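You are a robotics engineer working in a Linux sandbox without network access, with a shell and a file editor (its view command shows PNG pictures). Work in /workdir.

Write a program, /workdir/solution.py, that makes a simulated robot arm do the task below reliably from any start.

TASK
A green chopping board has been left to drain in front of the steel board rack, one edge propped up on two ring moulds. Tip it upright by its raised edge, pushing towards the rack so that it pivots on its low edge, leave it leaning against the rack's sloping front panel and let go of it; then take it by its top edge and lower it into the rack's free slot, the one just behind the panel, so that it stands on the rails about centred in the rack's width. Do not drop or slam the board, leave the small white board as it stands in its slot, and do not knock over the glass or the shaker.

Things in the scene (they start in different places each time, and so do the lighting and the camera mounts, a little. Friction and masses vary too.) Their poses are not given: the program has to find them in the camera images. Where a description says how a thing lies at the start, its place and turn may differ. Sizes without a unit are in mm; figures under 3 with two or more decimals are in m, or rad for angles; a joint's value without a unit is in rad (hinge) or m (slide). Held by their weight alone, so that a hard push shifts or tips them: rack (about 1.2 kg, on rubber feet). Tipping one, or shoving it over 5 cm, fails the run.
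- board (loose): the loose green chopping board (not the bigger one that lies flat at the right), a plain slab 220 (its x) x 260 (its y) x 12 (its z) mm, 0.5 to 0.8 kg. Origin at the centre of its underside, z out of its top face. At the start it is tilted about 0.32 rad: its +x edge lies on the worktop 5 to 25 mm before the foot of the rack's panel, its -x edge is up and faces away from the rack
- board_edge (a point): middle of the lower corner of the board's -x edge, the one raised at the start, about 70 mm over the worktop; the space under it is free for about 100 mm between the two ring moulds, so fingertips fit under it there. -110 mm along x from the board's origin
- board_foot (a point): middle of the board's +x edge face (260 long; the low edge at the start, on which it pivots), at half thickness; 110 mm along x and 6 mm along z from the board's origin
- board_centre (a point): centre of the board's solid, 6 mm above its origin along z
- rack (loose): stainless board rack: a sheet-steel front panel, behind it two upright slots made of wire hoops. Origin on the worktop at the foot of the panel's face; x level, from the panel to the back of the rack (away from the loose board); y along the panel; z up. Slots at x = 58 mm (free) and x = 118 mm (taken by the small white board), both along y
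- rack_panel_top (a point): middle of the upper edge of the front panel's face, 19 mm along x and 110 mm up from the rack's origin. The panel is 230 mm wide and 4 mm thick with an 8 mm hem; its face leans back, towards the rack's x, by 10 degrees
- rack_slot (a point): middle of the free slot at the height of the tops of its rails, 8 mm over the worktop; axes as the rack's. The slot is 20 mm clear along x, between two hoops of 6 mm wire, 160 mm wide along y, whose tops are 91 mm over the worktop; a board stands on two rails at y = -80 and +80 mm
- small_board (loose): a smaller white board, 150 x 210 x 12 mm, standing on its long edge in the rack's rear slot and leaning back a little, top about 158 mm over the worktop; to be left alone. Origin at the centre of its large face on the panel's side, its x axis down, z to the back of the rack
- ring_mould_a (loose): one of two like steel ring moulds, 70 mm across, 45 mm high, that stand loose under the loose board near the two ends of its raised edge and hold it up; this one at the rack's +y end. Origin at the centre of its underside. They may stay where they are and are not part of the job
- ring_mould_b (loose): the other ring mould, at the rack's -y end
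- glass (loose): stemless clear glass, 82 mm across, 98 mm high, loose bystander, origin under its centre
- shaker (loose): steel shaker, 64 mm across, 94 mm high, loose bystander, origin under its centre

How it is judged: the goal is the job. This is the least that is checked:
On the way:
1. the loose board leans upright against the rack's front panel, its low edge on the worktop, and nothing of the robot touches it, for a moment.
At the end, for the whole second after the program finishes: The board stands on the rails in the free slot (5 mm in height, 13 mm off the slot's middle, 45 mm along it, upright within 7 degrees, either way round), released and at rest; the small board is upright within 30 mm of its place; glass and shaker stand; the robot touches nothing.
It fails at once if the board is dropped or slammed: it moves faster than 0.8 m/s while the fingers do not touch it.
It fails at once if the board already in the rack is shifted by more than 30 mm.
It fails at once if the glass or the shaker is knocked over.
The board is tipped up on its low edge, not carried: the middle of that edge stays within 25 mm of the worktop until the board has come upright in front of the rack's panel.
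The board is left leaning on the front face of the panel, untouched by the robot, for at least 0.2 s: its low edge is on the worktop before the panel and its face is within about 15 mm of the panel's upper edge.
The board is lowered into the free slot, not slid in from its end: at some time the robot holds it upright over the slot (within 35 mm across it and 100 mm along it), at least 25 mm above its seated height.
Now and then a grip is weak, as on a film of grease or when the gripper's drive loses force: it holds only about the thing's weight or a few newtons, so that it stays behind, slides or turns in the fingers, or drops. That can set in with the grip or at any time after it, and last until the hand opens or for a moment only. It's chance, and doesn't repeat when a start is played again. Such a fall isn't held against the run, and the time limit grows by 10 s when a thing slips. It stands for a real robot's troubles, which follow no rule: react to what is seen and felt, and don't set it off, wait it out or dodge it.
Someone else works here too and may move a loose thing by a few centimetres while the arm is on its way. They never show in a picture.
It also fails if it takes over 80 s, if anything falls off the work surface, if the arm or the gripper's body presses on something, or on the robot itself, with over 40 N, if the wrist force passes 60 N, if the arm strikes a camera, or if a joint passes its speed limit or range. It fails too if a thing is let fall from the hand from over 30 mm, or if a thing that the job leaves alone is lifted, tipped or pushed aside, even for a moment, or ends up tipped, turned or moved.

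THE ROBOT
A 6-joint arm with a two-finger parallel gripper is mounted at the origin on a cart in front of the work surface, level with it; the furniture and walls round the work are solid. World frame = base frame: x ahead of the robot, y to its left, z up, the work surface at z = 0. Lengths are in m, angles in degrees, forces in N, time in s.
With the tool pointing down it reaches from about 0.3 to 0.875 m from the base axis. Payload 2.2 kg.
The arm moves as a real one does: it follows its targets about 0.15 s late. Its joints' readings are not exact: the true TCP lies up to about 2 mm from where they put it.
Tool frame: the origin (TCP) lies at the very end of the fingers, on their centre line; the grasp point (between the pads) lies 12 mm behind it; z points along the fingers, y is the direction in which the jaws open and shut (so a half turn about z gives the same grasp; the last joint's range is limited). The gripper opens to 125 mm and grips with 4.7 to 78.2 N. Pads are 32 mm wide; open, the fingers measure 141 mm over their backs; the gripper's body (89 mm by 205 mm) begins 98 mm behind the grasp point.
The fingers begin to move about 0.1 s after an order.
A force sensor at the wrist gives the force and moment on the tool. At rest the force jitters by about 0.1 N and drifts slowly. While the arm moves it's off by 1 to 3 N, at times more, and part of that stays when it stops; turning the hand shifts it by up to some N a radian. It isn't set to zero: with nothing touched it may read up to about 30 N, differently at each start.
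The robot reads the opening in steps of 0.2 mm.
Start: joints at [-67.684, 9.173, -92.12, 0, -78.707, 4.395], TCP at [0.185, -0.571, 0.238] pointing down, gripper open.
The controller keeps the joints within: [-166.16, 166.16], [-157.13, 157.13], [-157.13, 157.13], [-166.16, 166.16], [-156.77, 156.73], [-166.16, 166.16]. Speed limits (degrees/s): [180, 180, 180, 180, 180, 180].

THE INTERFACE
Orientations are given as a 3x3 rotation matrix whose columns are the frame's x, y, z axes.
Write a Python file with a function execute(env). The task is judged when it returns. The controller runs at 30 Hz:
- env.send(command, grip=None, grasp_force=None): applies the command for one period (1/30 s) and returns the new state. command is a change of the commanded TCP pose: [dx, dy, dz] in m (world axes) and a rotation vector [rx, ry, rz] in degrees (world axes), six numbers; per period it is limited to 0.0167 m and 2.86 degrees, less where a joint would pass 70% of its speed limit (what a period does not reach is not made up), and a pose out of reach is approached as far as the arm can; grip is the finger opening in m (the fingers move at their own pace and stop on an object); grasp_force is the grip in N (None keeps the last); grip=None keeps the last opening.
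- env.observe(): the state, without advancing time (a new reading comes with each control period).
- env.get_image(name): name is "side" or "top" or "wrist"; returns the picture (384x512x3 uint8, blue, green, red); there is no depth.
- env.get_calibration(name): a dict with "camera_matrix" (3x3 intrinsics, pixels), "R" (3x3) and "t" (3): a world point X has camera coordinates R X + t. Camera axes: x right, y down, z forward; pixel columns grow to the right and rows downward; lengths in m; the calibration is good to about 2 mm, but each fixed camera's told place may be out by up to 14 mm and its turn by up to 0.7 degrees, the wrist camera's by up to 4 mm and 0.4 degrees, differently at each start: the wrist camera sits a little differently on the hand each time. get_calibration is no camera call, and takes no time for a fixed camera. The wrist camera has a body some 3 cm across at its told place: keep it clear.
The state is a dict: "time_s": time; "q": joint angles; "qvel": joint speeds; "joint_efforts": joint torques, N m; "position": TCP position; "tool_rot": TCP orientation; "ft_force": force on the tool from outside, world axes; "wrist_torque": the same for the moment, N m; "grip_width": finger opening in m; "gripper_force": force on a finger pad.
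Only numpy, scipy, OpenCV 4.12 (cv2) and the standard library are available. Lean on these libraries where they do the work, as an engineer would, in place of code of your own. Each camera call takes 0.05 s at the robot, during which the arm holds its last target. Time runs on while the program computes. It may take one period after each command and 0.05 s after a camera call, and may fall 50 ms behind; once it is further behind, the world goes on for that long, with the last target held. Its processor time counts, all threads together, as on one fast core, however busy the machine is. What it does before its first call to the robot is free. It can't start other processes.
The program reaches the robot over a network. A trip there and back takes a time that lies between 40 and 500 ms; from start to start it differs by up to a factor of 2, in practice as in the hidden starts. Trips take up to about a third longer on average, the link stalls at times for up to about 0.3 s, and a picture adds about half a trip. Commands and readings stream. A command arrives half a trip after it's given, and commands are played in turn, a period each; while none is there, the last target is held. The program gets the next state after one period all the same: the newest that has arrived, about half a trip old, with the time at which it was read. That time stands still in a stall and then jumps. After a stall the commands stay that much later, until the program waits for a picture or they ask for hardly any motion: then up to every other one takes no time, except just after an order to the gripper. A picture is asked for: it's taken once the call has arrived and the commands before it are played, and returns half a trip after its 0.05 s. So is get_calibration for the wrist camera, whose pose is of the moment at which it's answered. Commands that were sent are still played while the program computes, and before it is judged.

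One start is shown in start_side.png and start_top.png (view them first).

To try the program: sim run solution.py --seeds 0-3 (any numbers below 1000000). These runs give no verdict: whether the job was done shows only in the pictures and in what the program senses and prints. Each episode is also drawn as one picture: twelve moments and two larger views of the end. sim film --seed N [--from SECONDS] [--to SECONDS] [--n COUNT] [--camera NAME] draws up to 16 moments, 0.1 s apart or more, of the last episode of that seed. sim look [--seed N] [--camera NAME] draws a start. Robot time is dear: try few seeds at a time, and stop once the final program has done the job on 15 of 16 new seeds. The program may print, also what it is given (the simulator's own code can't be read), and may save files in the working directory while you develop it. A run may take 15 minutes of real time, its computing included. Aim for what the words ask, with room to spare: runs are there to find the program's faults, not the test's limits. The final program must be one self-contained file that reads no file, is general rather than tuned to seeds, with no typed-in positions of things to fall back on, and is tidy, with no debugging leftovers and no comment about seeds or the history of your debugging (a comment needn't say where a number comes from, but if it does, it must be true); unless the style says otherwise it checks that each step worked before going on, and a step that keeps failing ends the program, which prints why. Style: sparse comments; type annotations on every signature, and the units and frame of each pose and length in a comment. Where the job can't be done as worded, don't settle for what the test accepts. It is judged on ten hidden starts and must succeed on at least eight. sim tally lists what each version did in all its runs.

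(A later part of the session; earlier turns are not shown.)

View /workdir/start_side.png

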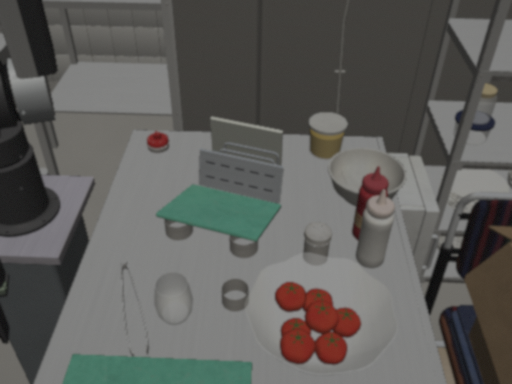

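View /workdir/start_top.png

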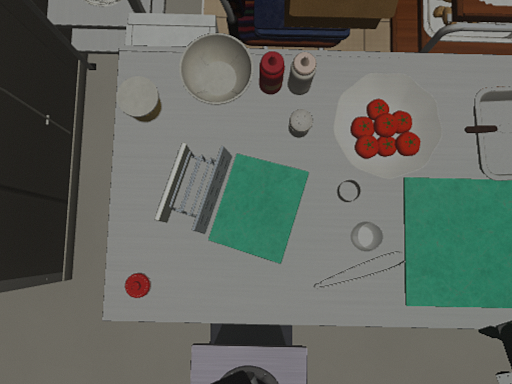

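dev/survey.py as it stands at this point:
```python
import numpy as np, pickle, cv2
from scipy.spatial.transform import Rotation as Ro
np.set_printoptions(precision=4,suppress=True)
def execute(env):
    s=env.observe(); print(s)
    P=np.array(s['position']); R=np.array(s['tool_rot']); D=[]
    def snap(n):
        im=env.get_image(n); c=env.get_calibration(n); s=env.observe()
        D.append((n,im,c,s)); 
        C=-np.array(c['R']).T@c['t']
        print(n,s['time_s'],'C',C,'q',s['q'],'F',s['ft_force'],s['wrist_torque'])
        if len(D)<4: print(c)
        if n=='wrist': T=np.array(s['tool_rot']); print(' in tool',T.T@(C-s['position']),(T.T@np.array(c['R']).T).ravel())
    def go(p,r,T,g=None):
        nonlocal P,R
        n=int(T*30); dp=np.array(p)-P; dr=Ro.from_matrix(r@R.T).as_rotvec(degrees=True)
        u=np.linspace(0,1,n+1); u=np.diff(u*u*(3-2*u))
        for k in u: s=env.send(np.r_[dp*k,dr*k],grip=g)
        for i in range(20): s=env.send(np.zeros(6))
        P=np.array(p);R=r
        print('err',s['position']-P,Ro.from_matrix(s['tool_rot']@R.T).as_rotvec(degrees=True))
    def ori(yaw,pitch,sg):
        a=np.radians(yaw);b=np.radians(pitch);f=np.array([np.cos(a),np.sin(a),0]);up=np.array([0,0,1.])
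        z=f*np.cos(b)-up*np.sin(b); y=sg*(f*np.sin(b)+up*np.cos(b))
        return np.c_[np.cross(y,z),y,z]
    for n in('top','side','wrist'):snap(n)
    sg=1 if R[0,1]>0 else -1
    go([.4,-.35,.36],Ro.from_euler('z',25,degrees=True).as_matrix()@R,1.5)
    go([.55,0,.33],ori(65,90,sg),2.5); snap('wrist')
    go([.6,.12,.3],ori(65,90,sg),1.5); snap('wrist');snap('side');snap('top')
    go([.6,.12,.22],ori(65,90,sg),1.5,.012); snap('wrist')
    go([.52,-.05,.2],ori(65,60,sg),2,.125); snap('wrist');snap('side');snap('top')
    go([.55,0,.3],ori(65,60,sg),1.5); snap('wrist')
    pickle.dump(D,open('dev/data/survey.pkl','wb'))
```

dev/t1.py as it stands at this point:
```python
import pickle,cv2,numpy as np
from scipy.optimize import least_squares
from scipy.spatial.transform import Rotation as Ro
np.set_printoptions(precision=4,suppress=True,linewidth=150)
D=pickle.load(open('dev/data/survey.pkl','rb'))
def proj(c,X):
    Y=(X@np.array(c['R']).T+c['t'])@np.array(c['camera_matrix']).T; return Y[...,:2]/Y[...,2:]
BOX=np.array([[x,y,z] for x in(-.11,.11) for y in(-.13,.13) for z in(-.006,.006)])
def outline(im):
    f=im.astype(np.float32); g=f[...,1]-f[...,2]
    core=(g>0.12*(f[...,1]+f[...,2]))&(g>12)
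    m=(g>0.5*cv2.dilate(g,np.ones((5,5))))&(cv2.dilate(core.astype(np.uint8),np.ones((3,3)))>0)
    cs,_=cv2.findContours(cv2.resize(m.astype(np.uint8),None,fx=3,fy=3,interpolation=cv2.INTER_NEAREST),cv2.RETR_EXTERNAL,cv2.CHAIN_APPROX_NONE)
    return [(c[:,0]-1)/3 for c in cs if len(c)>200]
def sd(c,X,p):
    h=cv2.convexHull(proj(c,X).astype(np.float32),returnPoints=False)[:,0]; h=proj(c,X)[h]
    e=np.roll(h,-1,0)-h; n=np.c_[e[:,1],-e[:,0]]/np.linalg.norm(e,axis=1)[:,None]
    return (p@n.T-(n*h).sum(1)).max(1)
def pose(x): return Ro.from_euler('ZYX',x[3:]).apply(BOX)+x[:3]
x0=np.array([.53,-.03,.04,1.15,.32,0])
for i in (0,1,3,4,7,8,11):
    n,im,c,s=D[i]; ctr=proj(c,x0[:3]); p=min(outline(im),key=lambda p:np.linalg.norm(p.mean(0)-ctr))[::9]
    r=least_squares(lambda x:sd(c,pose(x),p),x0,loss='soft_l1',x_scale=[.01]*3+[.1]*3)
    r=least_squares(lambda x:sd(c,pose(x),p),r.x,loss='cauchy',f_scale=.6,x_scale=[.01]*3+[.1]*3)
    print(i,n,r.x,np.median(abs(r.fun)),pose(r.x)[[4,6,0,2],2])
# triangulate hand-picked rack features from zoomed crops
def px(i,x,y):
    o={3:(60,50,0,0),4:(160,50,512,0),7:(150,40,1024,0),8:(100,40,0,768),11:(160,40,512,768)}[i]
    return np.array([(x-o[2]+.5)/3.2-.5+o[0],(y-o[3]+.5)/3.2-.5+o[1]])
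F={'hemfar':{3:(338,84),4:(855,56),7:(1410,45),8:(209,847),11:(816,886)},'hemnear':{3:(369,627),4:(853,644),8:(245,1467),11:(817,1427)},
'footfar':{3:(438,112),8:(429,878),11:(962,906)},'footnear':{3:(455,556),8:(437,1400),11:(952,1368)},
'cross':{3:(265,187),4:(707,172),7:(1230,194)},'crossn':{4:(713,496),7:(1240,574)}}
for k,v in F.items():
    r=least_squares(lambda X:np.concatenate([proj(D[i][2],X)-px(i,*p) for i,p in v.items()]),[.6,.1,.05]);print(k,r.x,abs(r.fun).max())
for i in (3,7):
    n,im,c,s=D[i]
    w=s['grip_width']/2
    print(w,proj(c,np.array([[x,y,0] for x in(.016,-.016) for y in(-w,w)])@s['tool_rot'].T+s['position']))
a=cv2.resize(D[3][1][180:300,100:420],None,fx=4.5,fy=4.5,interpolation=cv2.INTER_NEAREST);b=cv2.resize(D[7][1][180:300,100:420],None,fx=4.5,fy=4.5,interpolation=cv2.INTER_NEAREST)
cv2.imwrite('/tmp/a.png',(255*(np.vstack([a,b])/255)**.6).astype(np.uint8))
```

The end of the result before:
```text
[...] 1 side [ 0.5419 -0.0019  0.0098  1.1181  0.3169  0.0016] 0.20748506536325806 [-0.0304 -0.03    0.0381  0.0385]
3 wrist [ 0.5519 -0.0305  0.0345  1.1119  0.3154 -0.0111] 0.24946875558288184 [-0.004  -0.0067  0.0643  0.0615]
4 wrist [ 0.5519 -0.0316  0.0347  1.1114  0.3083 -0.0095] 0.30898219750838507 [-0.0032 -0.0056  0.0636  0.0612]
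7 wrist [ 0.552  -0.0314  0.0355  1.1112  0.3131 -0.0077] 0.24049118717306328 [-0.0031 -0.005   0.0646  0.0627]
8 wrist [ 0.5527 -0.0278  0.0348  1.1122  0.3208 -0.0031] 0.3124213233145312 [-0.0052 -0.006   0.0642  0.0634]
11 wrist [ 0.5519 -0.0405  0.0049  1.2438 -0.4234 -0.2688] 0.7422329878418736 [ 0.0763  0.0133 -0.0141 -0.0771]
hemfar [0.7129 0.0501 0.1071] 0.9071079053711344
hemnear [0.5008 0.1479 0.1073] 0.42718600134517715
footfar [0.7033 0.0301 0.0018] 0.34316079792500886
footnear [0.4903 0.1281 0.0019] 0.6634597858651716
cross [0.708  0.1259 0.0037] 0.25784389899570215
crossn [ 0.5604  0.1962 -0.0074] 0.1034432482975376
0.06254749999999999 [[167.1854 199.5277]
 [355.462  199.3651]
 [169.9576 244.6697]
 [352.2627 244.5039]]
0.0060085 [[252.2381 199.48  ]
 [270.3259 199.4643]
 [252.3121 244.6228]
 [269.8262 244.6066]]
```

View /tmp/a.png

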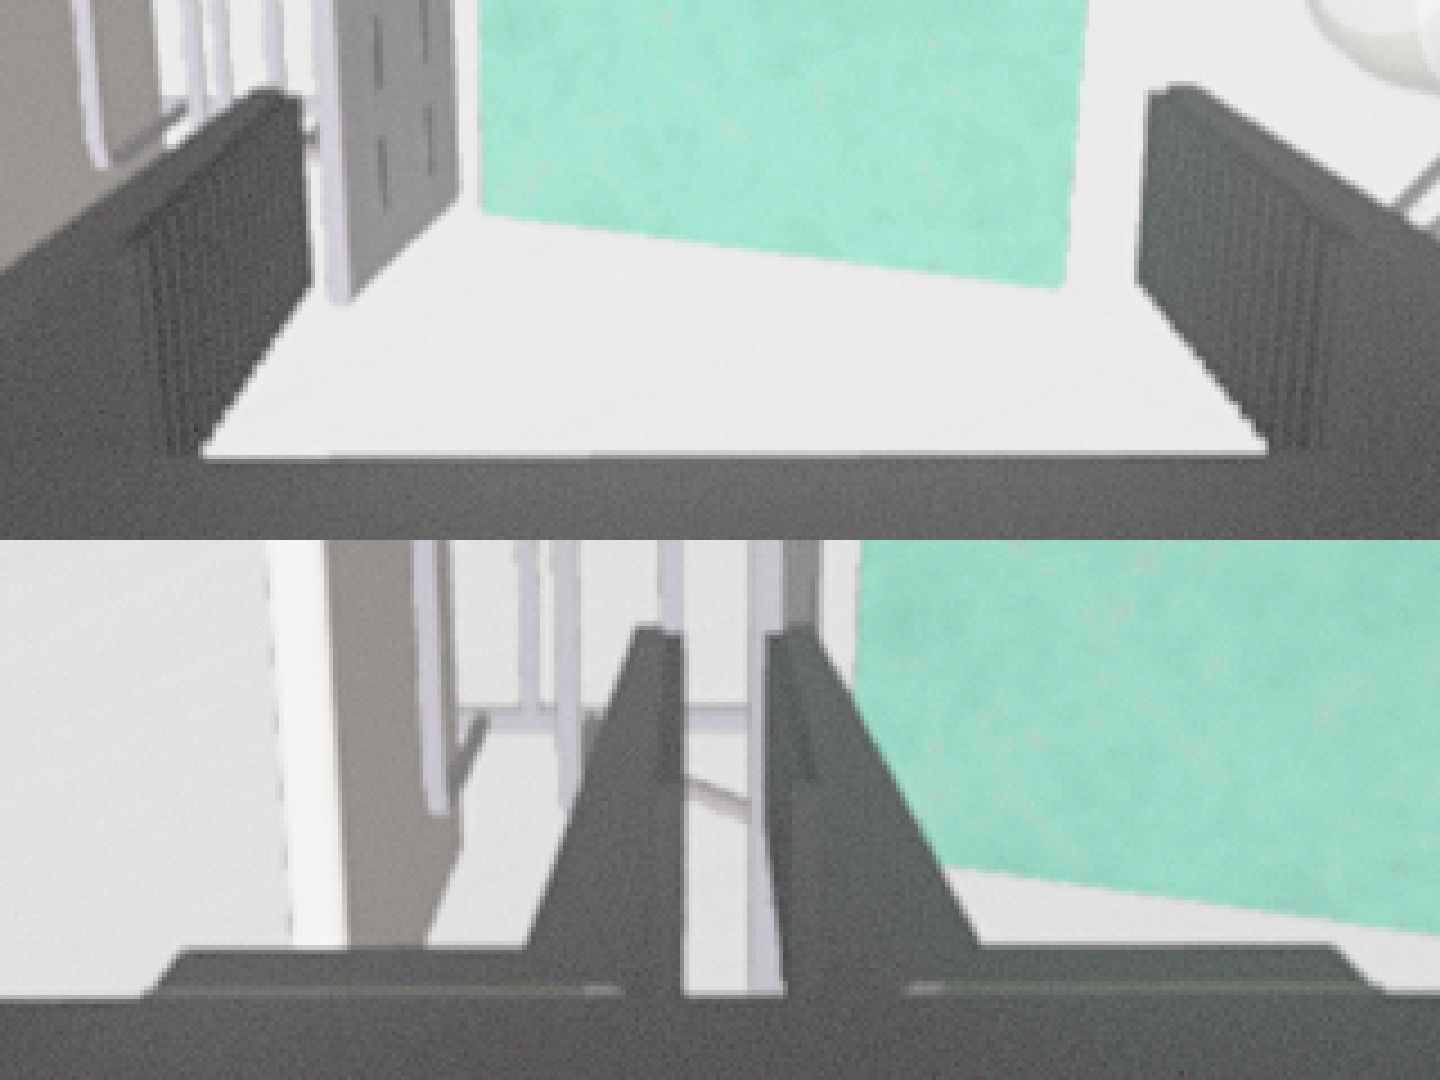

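```bash
cd /workdir; cat > solution.py <<'E'
"""Tip the green board up against the rack's panel, then stand it in the free slot.

Lengths are in m, angles in rad, forces in N. A Pose is a 4x4 matrix, in the world frame
unless a comment says otherwise. Board poses have the task's axes and their origin at the
board's centre; rack and tool poses are as in the task.
"""
from dataclasses import dataclass
from itertools import product
from typing import Any, Callable

import cv2
import numpy as np
from scipy.ndimage import map_coordinates
from scipy.optimize import least_squares, minimize
from scipy.spatial.transform import Rotation

Array = np.ndarray
Pose = np.ndarray
Guard = Callable[[dict], bool]

RATE = 30.0  # Hz
ATTEMPTS = 4

HALF_X, HALF_Y, HALF_Z = 0.110, 0.130, 0.006  # m, board frame
CORNERS = np.array(list(product((-HALF_X, HALF_X), (-HALF_Y, HALF_Y), (-HALF_Z, HALF_Z))))
FOOT = (HALF_X, 0.0, 0.0)  # m, board frame
HINGE = (HALF_X, 0.0, -HALF_Z)  # m, board frame: lower corner of the low edge
RAISED_EDGE = (-HALF_X, 0.0, -HALF_Z)  # m, board frame
START_TILT = 0.32  # rad from the worktop

PANEL_TOP_X, PANEL_TOP_Z, PANEL_HALF_Y = 0.019, 0.110, 0.115  # m, rack frame
SLOT_X, RAIL_Z, HOOP_Z = 0.058, 0.008, 0.091  # m, rack frame
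CARRY_Z = PANEL_TOP_Z + 0.016  # m over the worktop, of the carried board's foot

OPEN, LOOSE, CAGE = 0.125, 0.046, 0.022  # m, finger openings
HOOK_PITCH = np.radians(60)  # below level; keeps the gripper's body above the glass and shaker
HOOK_DEPTH = 0.045  # m, along the finger, from its tip to the raised edge
GRASP_DEPTH = 0.055  # m, from the board's top edge to the TCP
GRIP_FORCE = 20.0  # N
SLIP_LIMIT = 0.007  # m, that a corner of the board may be off its place in the hand
# Tool axes in the board frame when the fingers point along the board, towards its foot.
ALONG_BOARD = np.array([[0.0, 0.0, 1.0], [-1.0, 0.0, 0.0], [0.0, -1.0, 0.0]])


class Failure(Exception):
    """The job cannot go on."""


class Slip(Exception):
    """The board is not where it should be in the hand."""


# ---------------------------------------------------------------- geometry

def pose(position: Any = (0.0, 0.0, 0.0), rotation: Array = np.eye(3)) -> Pose:
    result = np.eye(4)
    result[:3, :3], result[:3, 3] = rotation, position
    return result


def shift(x: float = 0.0, y: float = 0.0, z: float = 0.0) -> Pose:
    return pose((x, y, z))


def turn(yaw: float, tilt: float = 0.0) -> Array:
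    return Rotation.from_euler("ZY", (yaw, tilt)).as_matrix()


def apply(frame: Pose, points: Any) -> Array:
    return np.asarray(points) @ frame[:3, :3].T + frame[:3, 3]


def relative(frame: Pose, other: Pose) -> Pose:
    """The pose of `other` in `frame`."""
    return np.linalg.solve(frame, other)


def rotation_between(start: Pose, end: Pose) -> Array:
    """Rotation vector: rad, world axes."""
    return Rotation.from_matrix(end[:3, :3] @ start[:3, :3].T).as_rotvec()


def displaced(frame: Pose, step: Array) -> Pose:
    """`step`: translation (m) and rotation vector (rad) about the frame's origin, world axes."""
    return pose(frame[:3, 3] + step[:3], Rotation.from_rotvec(step[3:6]).as_matrix() @ frame[:3, :3])


def step_between(start: Pose, end: Pose) -> Array:
    return np.r_[end[:3, 3] - start[:3, 3], rotation_between(start, end)]


def yaw_of(frame: Pose) -> float:
    return float(np.arctan2(-frame[0, 1], frame[1, 1]))


def tilt_of(board: Pose) -> float:
    """0 when flat, pi/2 when upright, more when leaning towards the rack."""
    return float(np.arctan2(-board[2, 0], board[2, 2]))


def separation(first: Pose, second: Pose) -> float:
    """Largest distance (m) between like corners of two board poses."""
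    return float(np.linalg.norm(apply(first, CORNERS) - apply(second, CORNERS), axis=1).max())


def lowest(board: Pose) -> float:
    """Height (m) of the board's lowest corner over the worktop."""
    return float(apply(board, CORNERS)[:, 2].min())


def hinge_of(board: Pose) -> Pose:
    """Level frame on the worktop under the board's HINGE, x towards the rack."""
    return pose(apply(board, HINGE) * (1, 1, 0), turn(yaw_of(board)))


def tipped(hinge: Pose, tilt: float) -> Pose:
    """The board rolled up about `hinge`; past upright it rolls on its other corner."""
    if tilt <= np.pi / 2:
        return hinge @ pose(rotation=turn(0, tilt)) @ shift(-HALF_X, 0, HALF_Z)
    return hinge @ pose((2 * HALF_Z, 0, 0), turn(0, tilt)) @ shift(-HALF_X, 0, -HALF_Z)


def standing(rack: Pose, x: float, z: float) -> Pose:
    """The board upright, its foot at x, z (m, rack frame) in the middle of the rack's width."""
    return rack @ pose((x, 0, z + HALF_X), turn(0, np.pi / 2))


def foot_gaps(hinge: Pose, rack: Pose) -> Array:
    """Distances (m) from the upright board's face to the panel's foot, at the panel's two ends."""
    ends = apply(relative(hinge, rack), [(0, -PANEL_HALF_Y, 0), (0, PANEL_HALF_Y, 0)])
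    return ends[:, 0] - 2 * HALF_Z


def lean_tilt(hinge: Pose, rack: Pose) -> float:
    gap = max(foot_gaps(hinge, rack).min(), 0.0)
    return float(np.pi / 2 + np.arctan2(PANEL_TOP_X + gap, PANEL_TOP_Z))


def grasp_pose(board: Pose, depth: float = GRASP_DEPTH) -> Pose:
    """Tool astride the board, the TCP `depth` (m) in from the middle of its top edge."""
    return board @ pose((depth - HALF_X, 0, 0), ALONG_BOARD)


def hook_pose(board: Pose, pitch: float, opening: float) -> Pose:
    """Tool, `pitch` below level, with the lower finger's pad against the raised edge."""
    contact = pose(apply(board, RAISED_EDGE), turn(yaw_of(board), pitch) @ ALONG_BOARD)
    return contact @ shift(0, -opening / 2, HOOK_DEPTH)


def is_seated(board: Pose, rack: Pose) -> bool:
    local = relative(rack, board)
    x, y, z = apply(local, FOOT)
    return bool(abs(x - SLOT_X) < 0.012 and abs(y) < 0.035 and abs(z - RAIL_Z) < 0.010
                and -local[2, 0] > np.cos(np.radians(7)))


def is_leaning(board: Pose, rack: Pose) -> bool:
    panel_top = apply(relative(board, rack), (PANEL_TOP_X, 0, PANEL_TOP_Z))
    return bool(abs(panel_top[2] - HALF_Z) < 0.012 and tilt_of(board) > np.radians(95))


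# ---------------------------------------------------------------- vision

@dataclass
class View:
    image: Array
    intrinsics: Array
    camera: Pose
    slack: float  # pixels by which the whole picture may be off its calibration

    def __post_init__(self) -> None:
        self.hidden = np.zeros(self.image.shape[:2], np.uint8)
        self.gray = cv2.cvtColor(self.image, cv2.COLOR_BGR2GRAY).astype(np.float32)
        green, red = (self.image[..., channel].astype(np.float32) for channel in (1, 2))
        excess = green - red
        sure = (excess > 0.12 * (green + red)) & (excess > 12)
        self.green = ((excess > 0.5 * cv2.dilate(excess, np.ones((5, 5)))) & (grow(sure, 1) > 0))

    def project(self, points: Array) -> Array:
        """World points (m) to pixels."""
        rays = (points - self.camera[:3, 3]) @ self.camera[:3, :3] @ self.intrinsics.T
        return rays[..., :2] / np.maximum(rays[..., 2:], 1e-3)

    def on_level(self, pixels: Array, height: float) -> Array:
        """Pixels to world points (m) at `height` over the worktop."""
        rays = np.c_[pixels, np.ones(len(pixels))] @ np.linalg.inv(self.intrinsics).T @ self.camera[:3, :3].T
        return self.camera[:3, 3] + rays * (height - self.camera[2, 3]) / rays[:, 2:]

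    def silhouette(self, points: Array) -> Array:
        mask = np.zeros_like(self.hidden)
        cv2.fillConvexPoly(mask, cv2.convexHull(self.project(points).round().astype(np.int32)), 1)
        return mask

    def hide_gripper(self, tool: Pose, opening: float) -> None:
        # Corners in m, tool frame.
        parts = [list(product((-0.045, 0.021), (-0.103, 0.103), (-0.17, -0.10)))]
        for side in (-1, 1):
            parts.append([(x, side * (opening / 2 + y), z) for x in (-0.016, 0.016)
                          for y, z in ((0, 0), (0.008, 0), (0, -0.11), (0.014, -0.11))])
        self.hidden = grow(sum(self.silhouette(apply(tool, part)) for part in parts) > 0, 3)

    def outline(self, near: Pose, reach: float) -> Array:
        """Unhidden edge pixels of the green patches within `reach` (m) of the board pose `near`."""
        _, labels = cv2.connectedComponents((self.green & (self.hidden == 0)).astype(np.uint8))
        region = self.silhouette(apply(near, CORNERS + reach * np.sign(CORNERS))) > 0
        inside = np.bincount(labels[region], minlength=labels.max() + 1)
        chosen = (inside > 40) & (inside > 0.5 * np.bincount(labels.ravel()))
        chosen[0] = False
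        contours, _ = cv2.findContours(chosen[labels].astype(np.uint8), cv2.RETR_EXTERNAL, cv2.CHAIN_APPROX_NONE)
        if not contours:
            return np.empty((0, 2))
        pixels = np.vstack(contours)[:, 0]
        blocked = grow(self.hidden, 1)
        blocked[[0, -1]] = blocked[:, [0, -1]] = 1
        pixels = pixels[blocked[pixels[:, 1], pixels[:, 0]] == 0]
        return pixels[::max(1, len(pixels) // 150)].astype(float)


def grow(mask: Array, pixels: int) -> Array:
    return cv2.dilate(mask.astype(np.uint8), np.ones((2 * pixels + 1,) * 2, np.uint8))


def sample(image: Array, pixels: Array) -> Array:
    return map_coordinates(image, (pixels[..., 1], pixels[..., 0]), order=1, cval=np.nan)


def outline_error(view: View, board: Pose, pixels: Array) -> Array:
    """Pixels by which each outline point lies outside the board's silhouette."""
    inset = 1.1  # pixels: the green mask's outline runs this far inside the true edge
    corners = view.project(apply(board, CORNERS))
    hull = corners[cv2.convexHull(corners.astype(np.float32), returnPoints=False)[:, 0]]
    sides = np.roll(hull, -1, axis=0) - hull
    normals = sides[:, ::-1] * (1, -1) / np.linalg.norm(sides, axis=1, keepdims=True)
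    return (pixels @ normals.T - (normals * hull).sum(axis=1)).max(axis=1) + inset


@dataclass
class BoardFit:
    board: Pose
    agreement: float  # share of the outline that the pose explains
    offsets: Array  # pixels, for each view, from where the board should appear to where it does


def fit_board(views: list[View], guess: Pose, on_worktop: bool, reach: float = 0.06) -> BoardFit:
    """Fit the board's silhouette to the green outlines within `reach` (m) of `guess`."""
    outlines = [view.outline(guess, reach) for view in views]
    count = sum(map(len, outlines))
    if count < 40:
        return BoardFit(guess, 0.0, np.zeros((len(views), 2)))
    slack = np.repeat([view.slack for view in views], 2)

    def residuals(x: Array, scale: float) -> Array:
        board = displaced(guess, x)
        errors = np.concatenate([outline_error(view, board, pixels - offset) for view, pixels, offset
                                 in zip(views, outlines, x[6:].reshape(-1, 2))])
        # Things in front of the board put outline points inside its silhouette: discount those.
        softened = np.sign(errors) * np.sqrt(np.log1p((errors / scale) ** 2)) * scale
        errors = np.where(errors < 0, softened, scale * np.arcsinh(errors / scale))
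        resting = [3000 * lowest(board), 300 * board[2, 1]] if on_worktop else []
        return np.r_[errors, 3 * x[6:] / slack, resting, 10 * x[:3], x[3:6]]

    x = np.zeros(6 + len(slack))
    for scale in (6.0, 0.8):
        x = least_squares(residuals, x, args=(scale,), x_scale=np.r_[[0.002] * 3, [0.02] * 3, slack],
                          ftol=1e-3, max_nfev=20).x
    agreement = np.mean(np.abs(residuals(x, 100.0)[:count]) < 1.5)
    return BoardFit(displaced(guess, x), float(agreement), x[6:].reshape(-1, 2))


def find_propped_board(top: View, side: View) -> Pose:
    contours, _ = cv2.findContours(top.green.astype(np.uint8), cv2.RETR_EXTERNAL, cv2.CHAIN_APPROX_SIMPLE)
    height = HALF_X * np.sin(START_TILT) + HALF_Z
    plan_size = (2 * HALF_X * np.cos(START_TILT), 2 * HALF_Y)
    boxes = [cv2.minAreaRect(top.on_level(contour[:, 0], height)[:, :2].astype(np.float32))
             for contour in contours if cv2.contourArea(contour) > 500]
    if not boxes:
        raise Failure("no green board in the top view")
    centre, size, degrees = min(boxes, key=lambda box: np.abs(np.sort(box[1]) - plan_size).sum())
    yaw = np.radians(degrees + (90 if size[0] > size[1] else 0))
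    fits = [fit_board([top, side], pose((*centre, height), turn(yaw + flip, START_TILT)), True)
            for flip in (0, np.pi)]
    best = max(fits, key=lambda fit: fit.agreement - abs(tilt_of(fit.board) - START_TILT))
    if best.agreement < 0.5:
        raise Failure("the green patch in the top view does not fit the board")
    return best.board


def rack_edges() -> tuple[Array, Array, Array]:
    """Edges of the rack seen from above: axis points (m, rack frame), outward directions, radii (m)."""
    rows = []
    for x, z, radius, half_length, sides in (
            (SLOT_X - 0.013, HOOP_Z - 0.003, 0.003, 0.060, (-1, 1)),  # hoops
            (SLOT_X + 0.013, HOOP_Z - 0.003, 0.003, 0.060, (-1, 1)),
            (0.088, 0.004, 0.003, 0.060, (-1, 1)),  # cross bar
            (0.022, 0.107, 0.004, 0.095, (1,)),  # hem
            (0.000, 0.001, 0.000, 0.095, (-1,))):  # panel's foot
        rows += [(x, y, z, side, 0, 0, radius) for y in np.linspace(-half_length, half_length, 16) for side in sides]
    rows += [(x, y, 0.004, 0, side, 0, 0.004)  # rails
             for x in np.linspace(0.020, 0.100, 17) for y in (-0.080, 0.080) for side in (-1, 1)]
    table = np.array(rows)
    return table[:, :3], table[:, 3:6], table[:, 6:]


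def fit_rack(view: View, guess: Pose) -> Pose | None:
    """Search near `guess` for the pose at which the rack's edges are dark inside, light outside."""
    brightness = np.log(cv2.GaussianBlur(view.gray, (0, 0), 0.6) + 5)
    brightness[(view.hidden | grow(view.green, 2)) > 0] = np.nan
    points, outward, radius = rack_edges()
    probes = np.array([points + outward * (radius + margin) for margin in (0.0018, -0.0018)])
    lengthwise = outward[:, 0] != 0

    def placed(x: Array) -> Pose:
        return guess @ pose((x[0], x[1], 0), turn(x[2]))

    def contrasts(xs: Array, which: Any) -> Array:
        rotations = Rotation.from_euler("z", xs[:, 2:]).as_matrix()
        local = probes[:, None, which] @ rotations.transpose(0, 2, 1) + (xs * (1, 1, 0))[:, None]
        outer, inner = sample(brightness, view.project(apply(guess, local)))
        return np.tanh((outer - inner) / 0.25)

    def best_of(xs: Any, which: Any) -> Array:
        xs = np.array(list(xs))
        return xs[np.nansum(contrasts(xs, which), axis=1).argmax()]

    x = best_of(product(np.arange(-0.055, 0.056, 0.0015), [0], np.radians(np.arange(-15, 16, 1.5))), lengthwise)
    along = np.array([-np.sin(x[2]), np.cos(x[2]), 0])
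    x = best_of((x + y * along for y in np.arange(-0.06, 0.061, 0.001)), ~lengthwise)
    simplex = x + np.vstack([np.zeros(3), np.diag([0.001, 0.001, 0.01])])
    x = minimize(lambda x: -np.nansum(contrasts(x[None], slice(None))), x, method="Nelder-Mead",
                 options={"initial_simplex": simplex, "xatol": 1e-4, "fatol": 0.01}).x
    found = contrasts(x[None], lengthwise)[0]
    found = found[np.isfinite(found)]
    return placed(x) if len(found) >= 24 and np.mean(found > 0.25) > 0.6 else None


def mount_error(view: View, tool: Pose, opening: float) -> Array:
    """How far the wrist camera sits from its told place (m, tool frame), by the fingertips' edges."""
    travel = np.arange(-0.007, 0.010, 0.0001)

    def edge(points: Array, direction: Array) -> float:
        probes = points[:, None] + travel[:, None] * direction
        profile = np.median(sample(view.gray, view.project(apply(tool, probes))), axis=0)
        darkest = int(profile.argmin())
        return travel[darkest + np.argmax(profile[darkest:] > 1.4 * profile[darkest] + 15)]

    sides = np.array([-1, 1])
    tips = np.array([side * (opening / 2 - edge(np.array([(x, side * opening / 2, 0) for x in np.linspace(-0.007, 0.007, 9)]),
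                                                np.array([0, -side, 0]))) for side in sides])
    rim = 0.016 + np.mean([edge(np.array([(0.016, tip + side * y, 0) for y in (0.004, 0.005, 0.006)]), np.array([1, 0, 0]))
                           for side, tip in zip(sides, tips)])
    told = relative(tool, view.camera)[:3, 3]
    seen = np.array([rim, tips.mean(), 0])
    true = np.array([0.016, 0, 0]) + (told - seen) * opening / (tips[1] - tips[0])
    return true - told


# ---------------------------------------------------------------- robot

class Robot:
    def __init__(self, env: Any) -> None:
        self.env = env
        self.opening = OPEN  # m, as ordered
        self.calibrations = {name: env.get_calibration(name) for name in ("top", "side", "wrist")}
        self.state = env.observe()
        self.target = self.tool  # the commanded TCP pose
        self.mount = relative(self.tool, self.told_pose("wrist"))  # wrist camera, tool frame
        self.side_offset = np.zeros(2)  # pixels
        self.side_slack = 10.0  # pixels

    @property
    def tool(self) -> Pose:
        return pose(self.state["position"], self.state["tool_rot"])

    def told_pose(self, name: str) -> Pose:
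        return np.linalg.inv(pose(self.calibrations[name]["t"], self.calibrations[name]["R"]))

    def send(self, target: Pose) -> None:
        step = step_between(self.target, target)
        self.state = self.env.send(np.r_[step[:3], np.degrees(step[3:])], grip=self.opening, grasp_force=GRIP_FORCE)
        self.target = target

    def hold(self, seconds: float) -> None:
        for _ in range(round(seconds * RATE)):
            self.send(self.target)

    def follow(self, path: Callable[[float], tuple[Pose, float]], seconds: float,
               guard: Guard | None = None, smooth: bool = True) -> bool:
        """Play `path`: 0..1 -> tool pose, opening (m). False if `guard` stopped it."""
        for u in np.linspace(0, 1, int(seconds * RATE) + 2)[1:]:
            target, self.opening = path(u * u * (3 - 2 * u) if smooth else u)
            self.send(target)
            if guard and guard(self.state):
                self.back_to(self.tool)
                return False
        return True

    def back_to(self, tool: Pose) -> None:
        """Undo the commands that were under way when the tool was read at `tool`."""
        start, step = self.target, step_between(self.target, tool)
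        self.follow(lambda u: (displaced(start, u * step), self.opening),
                    max(np.linalg.norm(step[:3]) / 0.1, 0.1))
        self.settle()

    def move(self, goal: Pose, speed: float, opening: float | None = None, guard: Guard | None = None,
             about: Pose = np.eye(4), smooth: bool = True) -> bool:
        """Carry the frame `about` (tool frame) in a straight line at a mean `speed` (m/s)."""
        start, back = self.target @ about, np.linalg.inv(about)
        step = step_between(start, goal @ about)
        first, last = self.opening, self.opening if opening is None else opening
        distance = np.linalg.norm(step[:3])
        seconds = max(distance / speed, np.sqrt(distance / 0.12), np.linalg.norm(step[3:]) / 0.6, 0.2)
        return self.follow(lambda u: (displaced(start, u * step) @ back, first + u * (last - first)),
                           seconds, guard, smooth)

    def settle(self) -> None:
        """Wait until all commands are played and the arm is still."""
        self.hold(0.3)
        self.env.get_calibration("wrist")  # answered only after the commands sent before it
        self.state = self.env.observe()

    def force(self) -> Array:
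        return np.array(self.state["ft_force"])

    def bump_guard(self, limit: float) -> Guard:
        """Trips when the wrist force differs by over `limit` (N) from what it is now."""
        zero = self.force()
        return lambda state: bool(np.linalg.norm(state["ft_force"] - zero) > limit)

    def fixed_view(self, name: str) -> View:
        intrinsics = np.array(self.calibrations[name]["camera_matrix"])
        if name == "side":
            intrinsics[:2, 2] += self.side_offset
        return View(self.env.get_image(name), intrinsics, self.told_pose(name), self.side_slack)

    def look(self) -> list[View]:
        """Wrist and side views, with the arm at rest."""
        self.hold(0.2)
        side = self.fixed_view("side")
        image = self.env.get_image("wrist")
        self.state = self.env.observe()
        wrist = View(image, np.array(self.calibrations["wrist"]["camera_matrix"]), self.tool @ self.mount, 0.5)
        for view in (wrist, side):
            view.hide_gripper(self.tool, self.state["grip_width"])
        return [wrist, side]

    def has_board(self) -> bool:
        return bool(abs(self.state["grip_width"] - 2 * HALF_Z) < 0.004)


# ---------------------------------------------------------------- the job

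class Job:
    def __init__(self, env: Any) -> None:
        self.robot = Robot(env)
        self.board = find_propped_board(self.robot.fixed_view("top"), self.robot.fixed_view("side"))
        self.rack = hinge_of(self.board) @ shift(x=0.015)
        self.in_hand = np.eye(4)  # the held board, tool frame

    def say(self, message: str) -> None:
        print(f"{self.robot.state['time_s']:5.1f} s  {message}")

    def see_board(self, views: list[View], on_worktop: bool = True) -> BoardFit:
        fit = fit_board(views, self.board, on_worktop)
        if fit.agreement < 0.6:
            fit = self.search_board(views)
        self.board = fit.board
        return fit

    def search_board(self, views: list[View]) -> BoardFit:
        """Try the poses in which the board can come to rest around the rack."""
        before_panel = self.rack @ shift(x=-0.025)
        guesses = [self.board, standing(self.rack, SLOT_X, RAIL_Z), standing(self.rack, SLOT_X, HOOP_Z),
                   tipped(before_panel, START_TILT), tipped(before_panel, lean_tilt(before_panel, self.rack))]
        fit = max((fit_board(views, guess, False, reach=0.12) for guess in guesses), key=lambda fit: fit.agreement)
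        if fit.agreement < 0.45:
            raise Failure("lost sight of the board")
        return fit

    def see_rack(self, wrist: View) -> bool:
        rack = fit_rack(wrist, self.rack)
        if rack is not None:
            self.rack = rack
        return rack is not None

    def overview_pose(self) -> Pose:
        return self.rack @ pose((0.045, 0.030, 0.300), turn(0, np.pi / 2) @ ALONG_BOARD)

    def calibrate(self) -> None:
        """Correct the wrist camera by the fingertips, then the side camera by the wrist camera."""
        robot = self.robot
        robot.move(self.overview_pose(), 0.30)
        for _ in range(ATTEMPTS):
            wrist, side = robot.look()
            robot.target = robot.tool
            error = mount_error(wrist, robot.tool, robot.state["grip_width"])
            if np.abs(error).max() < 0.008:
                break
            robot.move(robot.target @ shift(y=0.03), 0.1)
        else:
            raise Failure("cannot make out the fingertips in the wrist view")
        robot.mount[:3, 3] += error
        wrist.camera = robot.tool @ robot.mount
        robot.side_offset = self.see_board([wrist, side]).offsets[1]
        robot.side_slack = 1.0
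        self.rack = hinge_of(self.board) @ shift(x=0.015)
        if not self.see_rack(wrist):
            self.survey()

    def survey(self) -> None:
        for attempt in range(ATTEMPTS):
            self.robot.move(self.overview_pose() @ shift(y=0.015 * (-1) ** attempt), 0.2, OPEN)
            views = self.robot.look()
            if self.see_rack(views[0]):
                self.see_board(views, on_worktop=False)
                return
        raise Failure("cannot find the rack")

    def hook(self) -> bool:
        """Lower one finger behind the raised edge, a little short of touching it."""
        robot = self.robot
        for _ in range(ATTEMPTS):
            planned = self.board
            beside = hook_pose(planned, HOOK_PITCH, OPEN) @ shift(y=0.012)
            above = beside @ shift(z=-HOOK_DEPTH - 0.030)
            robot.move(above, 0.20, OPEN)
            self.see_board(robot.look())
            if separation(planned, self.board) < 0.006:
                break
        else:
            return False
        if robot.move(beside, 0.06, guard=robot.bump_guard(8.0)):
            self.see_board(robot.look())
            if separation(planned, self.board) < 0.010:
                return True
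        robot.move(above, 0.08)
        return False

    def swing(self, goal_tilt: float, seconds: float) -> None:
        """Roll the board about its low edge, the fingers closing loosely round it as it rises."""
        robot, hinge, start_tilt = self.robot, hinge_of(self.board), tilt_of(self.board)

        def on_arc(tilt: float) -> tuple[Pose, float]:
            pitch = max(tilt, np.interp(tilt, np.radians([20, 45, 75]), [HOOK_PITCH, HOOK_PITCH, np.radians(75)]))
            opening = np.interp(tilt, np.radians([20, 45, 78]), [OPEN, 0.075, CAGE])
            return hook_pose(tipped(hinge, tilt), pitch, opening), opening

        off_arc = step_between(on_arc(start_tilt)[0], robot.target)

        def path(u: float) -> tuple[Pose, float]:
            tool, opening = on_arc(start_tilt + u * (goal_tilt - start_tilt))
            return displaced(tool, off_arc * max(0.0, 1 - 2 * u)), opening

        if not robot.follow(path, seconds, robot.bump_guard(25.0)):
            raise Failure("the board is stuck and will not tip")
        self.board = tipped(hinge, goal_tilt)

    def square_up(self) -> None:
        """Slide the upright board's foot along the worktop to just before the panel."""
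        robot = self.robot
        self.board = tipped(self.rack @ shift(x=-0.010 - 2 * HALF_Z), np.pi / 2)
        robot.move(robot.target @ shift(y=CAGE / 2 - HALF_Z), 0.02, 0.0)
        robot.hold(0.3)
        robot.move(grasp_pose(self.board, HOOK_DEPTH - 0.001), 0.04, guard=robot.bump_guard(20.0))
        robot.move(hook_pose(self.board, np.pi / 2, CAGE), 0.02, CAGE)

    def tip(self) -> bool:
        """Tip the board up, lean it on the panel and let go; True if it is then seen leaning."""
        robot = self.robot
        if not self.hook():
            return False
        robot.move(hook_pose(self.board, HOOK_PITCH, OPEN), 0.03)
        self.swing(np.radians(45), 2.0)
        self.see_board(robot.look())
        if tilt_of(self.board) < np.radians(32):
            robot.move(robot.target @ shift(0, 0.02, -0.05), 0.08, OPEN)
            return False
        gaps = foot_gaps(hinge_of(self.board), self.rack)
        if gaps.max() > 0.030 or abs(relative(self.rack, self.board)[1, 3]) > 0.050:
            self.swing(np.pi / 2, 2.5)
            self.square_up()
        hinge = hinge_of(self.board)
        lean = lean_tilt(hinge, self.rack)
        self.swing(lean - np.radians(4), 0.6 + 2.5 * (lean - tilt_of(self.board)))
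        self.board = tipped(hinge, lean)
        robot.move(grasp_pose(self.board, HOOK_DEPTH), 0.012, LOOSE)
        robot.hold(0.2)
        self.hover()
        return is_leaning(self.board, self.rack)

    def hover(self, on_worktop: bool = True) -> None:
        """Go clear above the standing board's top edge and look at the board and the rack."""
        self.robot.move(grasp_pose(self.board, -0.035), 0.10, LOOSE)
        views = self.robot.look()
        self.see_board(views, on_worktop)
        self.see_rack(views[0])

    def lean_on_panel(self) -> None:
        for _ in range(ATTEMPTS):
            if self.tip():
                self.say("the board leans on the panel")
                return
            self.say("the board is not up yet")
            self.survey()
            if is_leaning(self.board, self.rack):
                return
            if not 0.2 < tilt_of(self.board) < 0.5:
                raise Failure("the board has no raised edge to tip it by")
        raise Failure("could not tip the board up")

    def take(self) -> None:
        """From clear above the board, grip it by the middle of its top edge."""
        robot = self.robot
        for _ in range(ATTEMPTS):
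            planned = self.board
            robot.move(grasp_pose(planned, -0.025), 0.10, LOOSE)
            if robot.move(grasp_pose(planned), 0.06, guard=robot.bump_guard(8.0)):
                self.see_board(robot.look(), on_worktop=lowest(planned) < 0.004)
                if separation(planned, self.board) < 0.012 and self.close():
                    return
            robot.move(robot.target, 0.1, LOOSE)
            robot.move(robot.target @ shift(z=-GRASP_DEPTH - 0.025), 0.10)
            self.hover(on_worktop=False)
        raise Failure("could not grip the board")

    def close(self) -> bool:
        robot = self.robot
        if is_leaning(self.board, self.rack):  # draw it off the panel rather than press it on
            self.board = self.board @ pose(FOOT, turn(0, -np.radians(0.8))) @ shift(x=-HALF_X)
        robot.move(grasp_pose(self.board), 0.03, CAGE)
        robot.move(robot.target, 0.03, 0.0)
        robot.hold(0.2)
        robot.settle()
        self.in_hand = relative(grasp_pose(self.board), self.board)
        return robot.has_board()

    def carry(self, board: Pose, speed: float, limit: float, smooth: bool = True) -> bool:
        """Move the held board's foot straight to where `board` has it; False on a force over `limit`."""
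        robot, bumped = self.robot, self.robot.bump_guard(limit)
        done = robot.move(board @ np.linalg.inv(self.in_hand), speed, about=self.in_hand @ pose(FOOT),
                          guard=lambda state: bumped(state) or not robot.has_board(), smooth=smooth)
        self.board = robot.target @ self.in_hand
        if not robot.has_board():
            raise Slip("the board has left the fingers")
        return done

    def check_hold(self) -> View:
        """Raise Slip unless the board is seen in its place in the hand; returns the wrist view."""
        views = self.robot.look()
        if not self.robot.has_board():
            raise Slip("the board has left the fingers")
        self.board = expected = self.robot.tool @ self.in_hand
        self.see_board(views, on_worktop=False)
        drift = apply(relative(expected, self.board), CORNERS) - CORNERS
        if np.linalg.norm(drift[:, :2], axis=1).max() > SLIP_LIMIT:
            raise Slip("the board has moved in the fingers")
        self.board = expected
        return views[0]

    def lift(self) -> None:
        """Draw the board up in its own plane until its foot is above the panel."""
        for height in (lowest(self.board) + 0.018, CARRY_Z):
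            rise = (height - lowest(self.board)) / -self.board[2, 0]
            free = self.carry(self.board @ shift(x=-rise), 0.10, 22.0)
            wrist = self.check_hold()
            if not free:
                raise Slip("the board catches on something")
        self.see_rack(wrist)

    def insert(self) -> None:
        """Bring the board over the free slot and lower it on to the rails."""
        for offset in (0.0, 0.004, -0.004, 0.008, -0.008):  # m, rack x
            for _ in range(ATTEMPTS):
                above = standing(self.rack, SLOT_X + offset, CARRY_Z)
                self.carry(above, 0.08, 15.0)
                seen = self.see_rack(self.check_hold())
                if separation(self.board, standing(self.rack, SLOT_X + offset, CARRY_Z)) < 0.005:
                    break
            x = SLOT_X + offset
            self.carry(standing(self.rack, x, HOOP_Z + 0.008), 0.06, 7.0)
            if self.carry(standing(self.rack, x, HOOP_Z - 0.012), 0.02, 7.0, smooth=False):
                zero = self.robot.force()
                self.robot.settle()
                if self.robot.force()[2] - zero[2] < 7.0:
                    break
            self.say("the board meets a hoop")
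            self.carry(standing(self.rack, x, CARRY_Z), 0.06, 60.0)
        else:
            raise Failure("the board will not enter the slot")
        self.carry(standing(self.rack, x, RAIL_Z + 0.006), 0.06, 9.0)
        self.check_hold()
        self.carry(standing(self.rack, x, RAIL_Z - 0.006), 0.005, 3.5, smooth=False)

    def release(self) -> None:
        robot = self.robot
        robot.opening = 2 * HALF_Z
        robot.move(robot.target, 0.1, CAGE)
        robot.hold(0.2)
        robot.move(robot.target, 0.1, LOOSE)
        robot.hold(0.2)
        robot.move(robot.target @ shift(z=-GRASP_DEPTH - 0.035), 0.10)

    def regrip(self) -> bool:
        """Set the slipping board down on what is under it and grip it afresh, never letting it topple."""
        robot = self.robot
        drop = (lowest(robot.tool @ self.in_hand) - 0.002) / -robot.tool[2, 2]
        robot.move(robot.target @ shift(z=drop), 0.03, guard=robot.bump_guard(10.0), smooth=False)
        robot.opening = CAGE
        robot.hold(0.3)
        self.board = robot.target @ self.in_hand
        self.see_board(robot.look(), on_worktop=False)
        return self.close()

    def stow(self) -> None:
        robot = self.robot
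        self.take()
        for _ in range(ATTEMPTS):
            try:
                if not is_seated(self.board, self.rack):
                    self.lift()
                    self.insert()
            except Slip as slip:
                self.say(str(slip))
                if robot.has_board() and self.regrip():
                    continue
            self.release()
            views = robot.look()
            self.see_rack(views[0])
            self.see_board(views, on_worktop=False)
            if is_seated(self.board, self.rack):
                self.say("the board stands in the slot")
                return
            if tilt_of(self.board) < np.radians(60):
                self.survey()
                self.lean_on_panel()
            self.take()
        raise Failure("could not stand the board in the slot")


def execute(env: Any) -> None:
    try:
        job = Job(env)
        job.calibrate()
        job.lean_on_panel()
        job.stow()
    except Failure as failure:
        print(f"stopped: {failure}")
E
cat > dev/t2.py <<'E'
import sys,time; sys.path.insert(0,'.')
import pickle,solution as S,numpy as np,cv2
np.set_printoptions(precision=4,suppress=True,linewidth=150)
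D=pickle.load(open('dev/data/survey.pkl','rb'))
def V(i):
    n,im,c,s=D[i]; v=S.View(im,np.array(c['camera_matrix']),np.linalg.inv(S.pose(c['t'],c['R'])),.5 if n=='wrist' else 10)
    v.tool=S.pose(s['position'],s['tool_rot']); v.w=s['grip_width']
    if i>1:v.hide_gripper(v.tool,v.w)
    return v
d=lambda b:(b[:3,3],np.degrees([S.yaw_of(b),S.tilt_of(b)]),round(S.lowest(b),4))
t=time.process_time();b=S.find_propped_board(V(0),V(1));print(d(b),time.process_time()-t)
out=[]
for i in(3,4,7,8,11):
    v=V(i)
    for rest in(True,False):
        t=time.process_time();f=S.fit_board([v,V(5)],b,rest);print(i,d(f.board),f.agreement,f.offsets.ravel(),time.process_time()-t)
    if v.w>.1:print('  mount',S.mount_error(v,v.tool,v.w))
    t=time.process_time();r=S.fit_rack(v,S.hinge_of(b)@S.shift(.015));print('  rack',None if r is None else d(r)[:2],time.process_time()-t)
    im=cv2.resize(v.image,None,fx=2,fy=2); im[cv2.resize(v.hidden,None,fx=2,fy=2)>0,2]=120
    if r is not None:
        p,o,ra=S.rack_edges()
        for u in v.project(S.apply(r,p+o*ra)): cv2.circle(im,tuple((u*2+.5).round().astype(int)),1,(0,0,255),-1)
    out.append(im[60:600,100:850])
cv2.imwrite('/tmp/a.png',np.vstack([np.hstack(out[:2]),np.hstack(out[2:4])]))
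E
python3 dev/t2.py
```

View /tmp/a.png

```text
(array([ 0.5483, -0.0155,  0.0383]), array([63.426 , 17.2132]), -0.0001) 0.11225366599999997
3 (array([ 0.5526, -0.0304,  0.0397]), array([63.8288, 17.7636]), -0.0001) 1.0 [ 0.0195 -0.0385 -3.1398  0.8406] 0.042761853000000016
3 (array([ 0.5525, -0.0304,  0.0394]), array([63.8129, 17.7756]), -0.001) 1.0 [ 0.0066 -0.0114 -3.1347  0.7324] 0.040221132999999964
  mount [-0.0005  0.0006  0.0013]
  rack (array([0.5985, 0.0774, 0.    ]), array([65.3213, -0.    ])) 0.09313304000000011
4 (array([ 0.5529, -0.03  ,  0.0396]), array([63.7437, 17.7478]), -0.0002) 1.0 [ 0.0235 -0.0443 -3.2722  0.9231] 0.0413438450000001
4 (array([ 0.5528, -0.0302,  0.0392]), array([63.7852, 17.7933]), -0.0012) 1.0 [ 0.0039 -0.0146 -3.2611  0.7527] 0.03831679999999982
  mount [-0.0005  0.0007  0.0011]
  rack (array([0.5981, 0.0785, 0.    ]), array([65.3171, -0.    ])) 0.0658480050000001
7 (array([ 0.5528, -0.0299,  0.0393]), array([63.7149, 17.6813]), -0.0003) 1.0 [ 0.0417 -0.0281 -3.2568  0.8771] 0.04548395500000013
7 (array([ 0.5528, -0.0302,  0.0386]), array([63.7918, 17.7943]), -0.0018) 1.0 [ 0.0083 -0.0081 -3.2463  0.5635] 0.044477578000000184
  rack (array([0.5978, 0.0787, 0.    ]), array([64.9185, -0.    ])) 0.06050587800000007
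8 (array([ 0.5523, -0.0284,  0.0386]), array([63.9034, 17.9074]), -0.0009) 1.0 [ 0.2841 -0.1064 -3.0852  1.1016] 0.07087164200000018
8 (array([ 0.5529, -0.0284,  0.0363]), array([63.8364, 17.8018]), -0.0037) 1.0 [ 0.0171  0.0104 -3.3379  0.4   ] 0.03225384599999992
  mount [-0.0006  0.0005  0.001 ]
  rack None 0.05189338700000001
11 (array([ 0.5526, -0.0287,  0.0387]), array([63.8771, 17.8377]), -0.0007) 1.0 [ 0.2502 -0.0779 -3.2065  1.0247] 0.03971236899999986
11 (array([ 0.5528, -0.029 ,  0.0366]), array([63.8761, 17.8399]), -0.0034) 1.0 [ 0.0295  0.0195 -3.291   0.3352] 0.03320772099999991
  mount [-0.0006  0.0003  0.0005]
  rack None 0.04959866800000001
```

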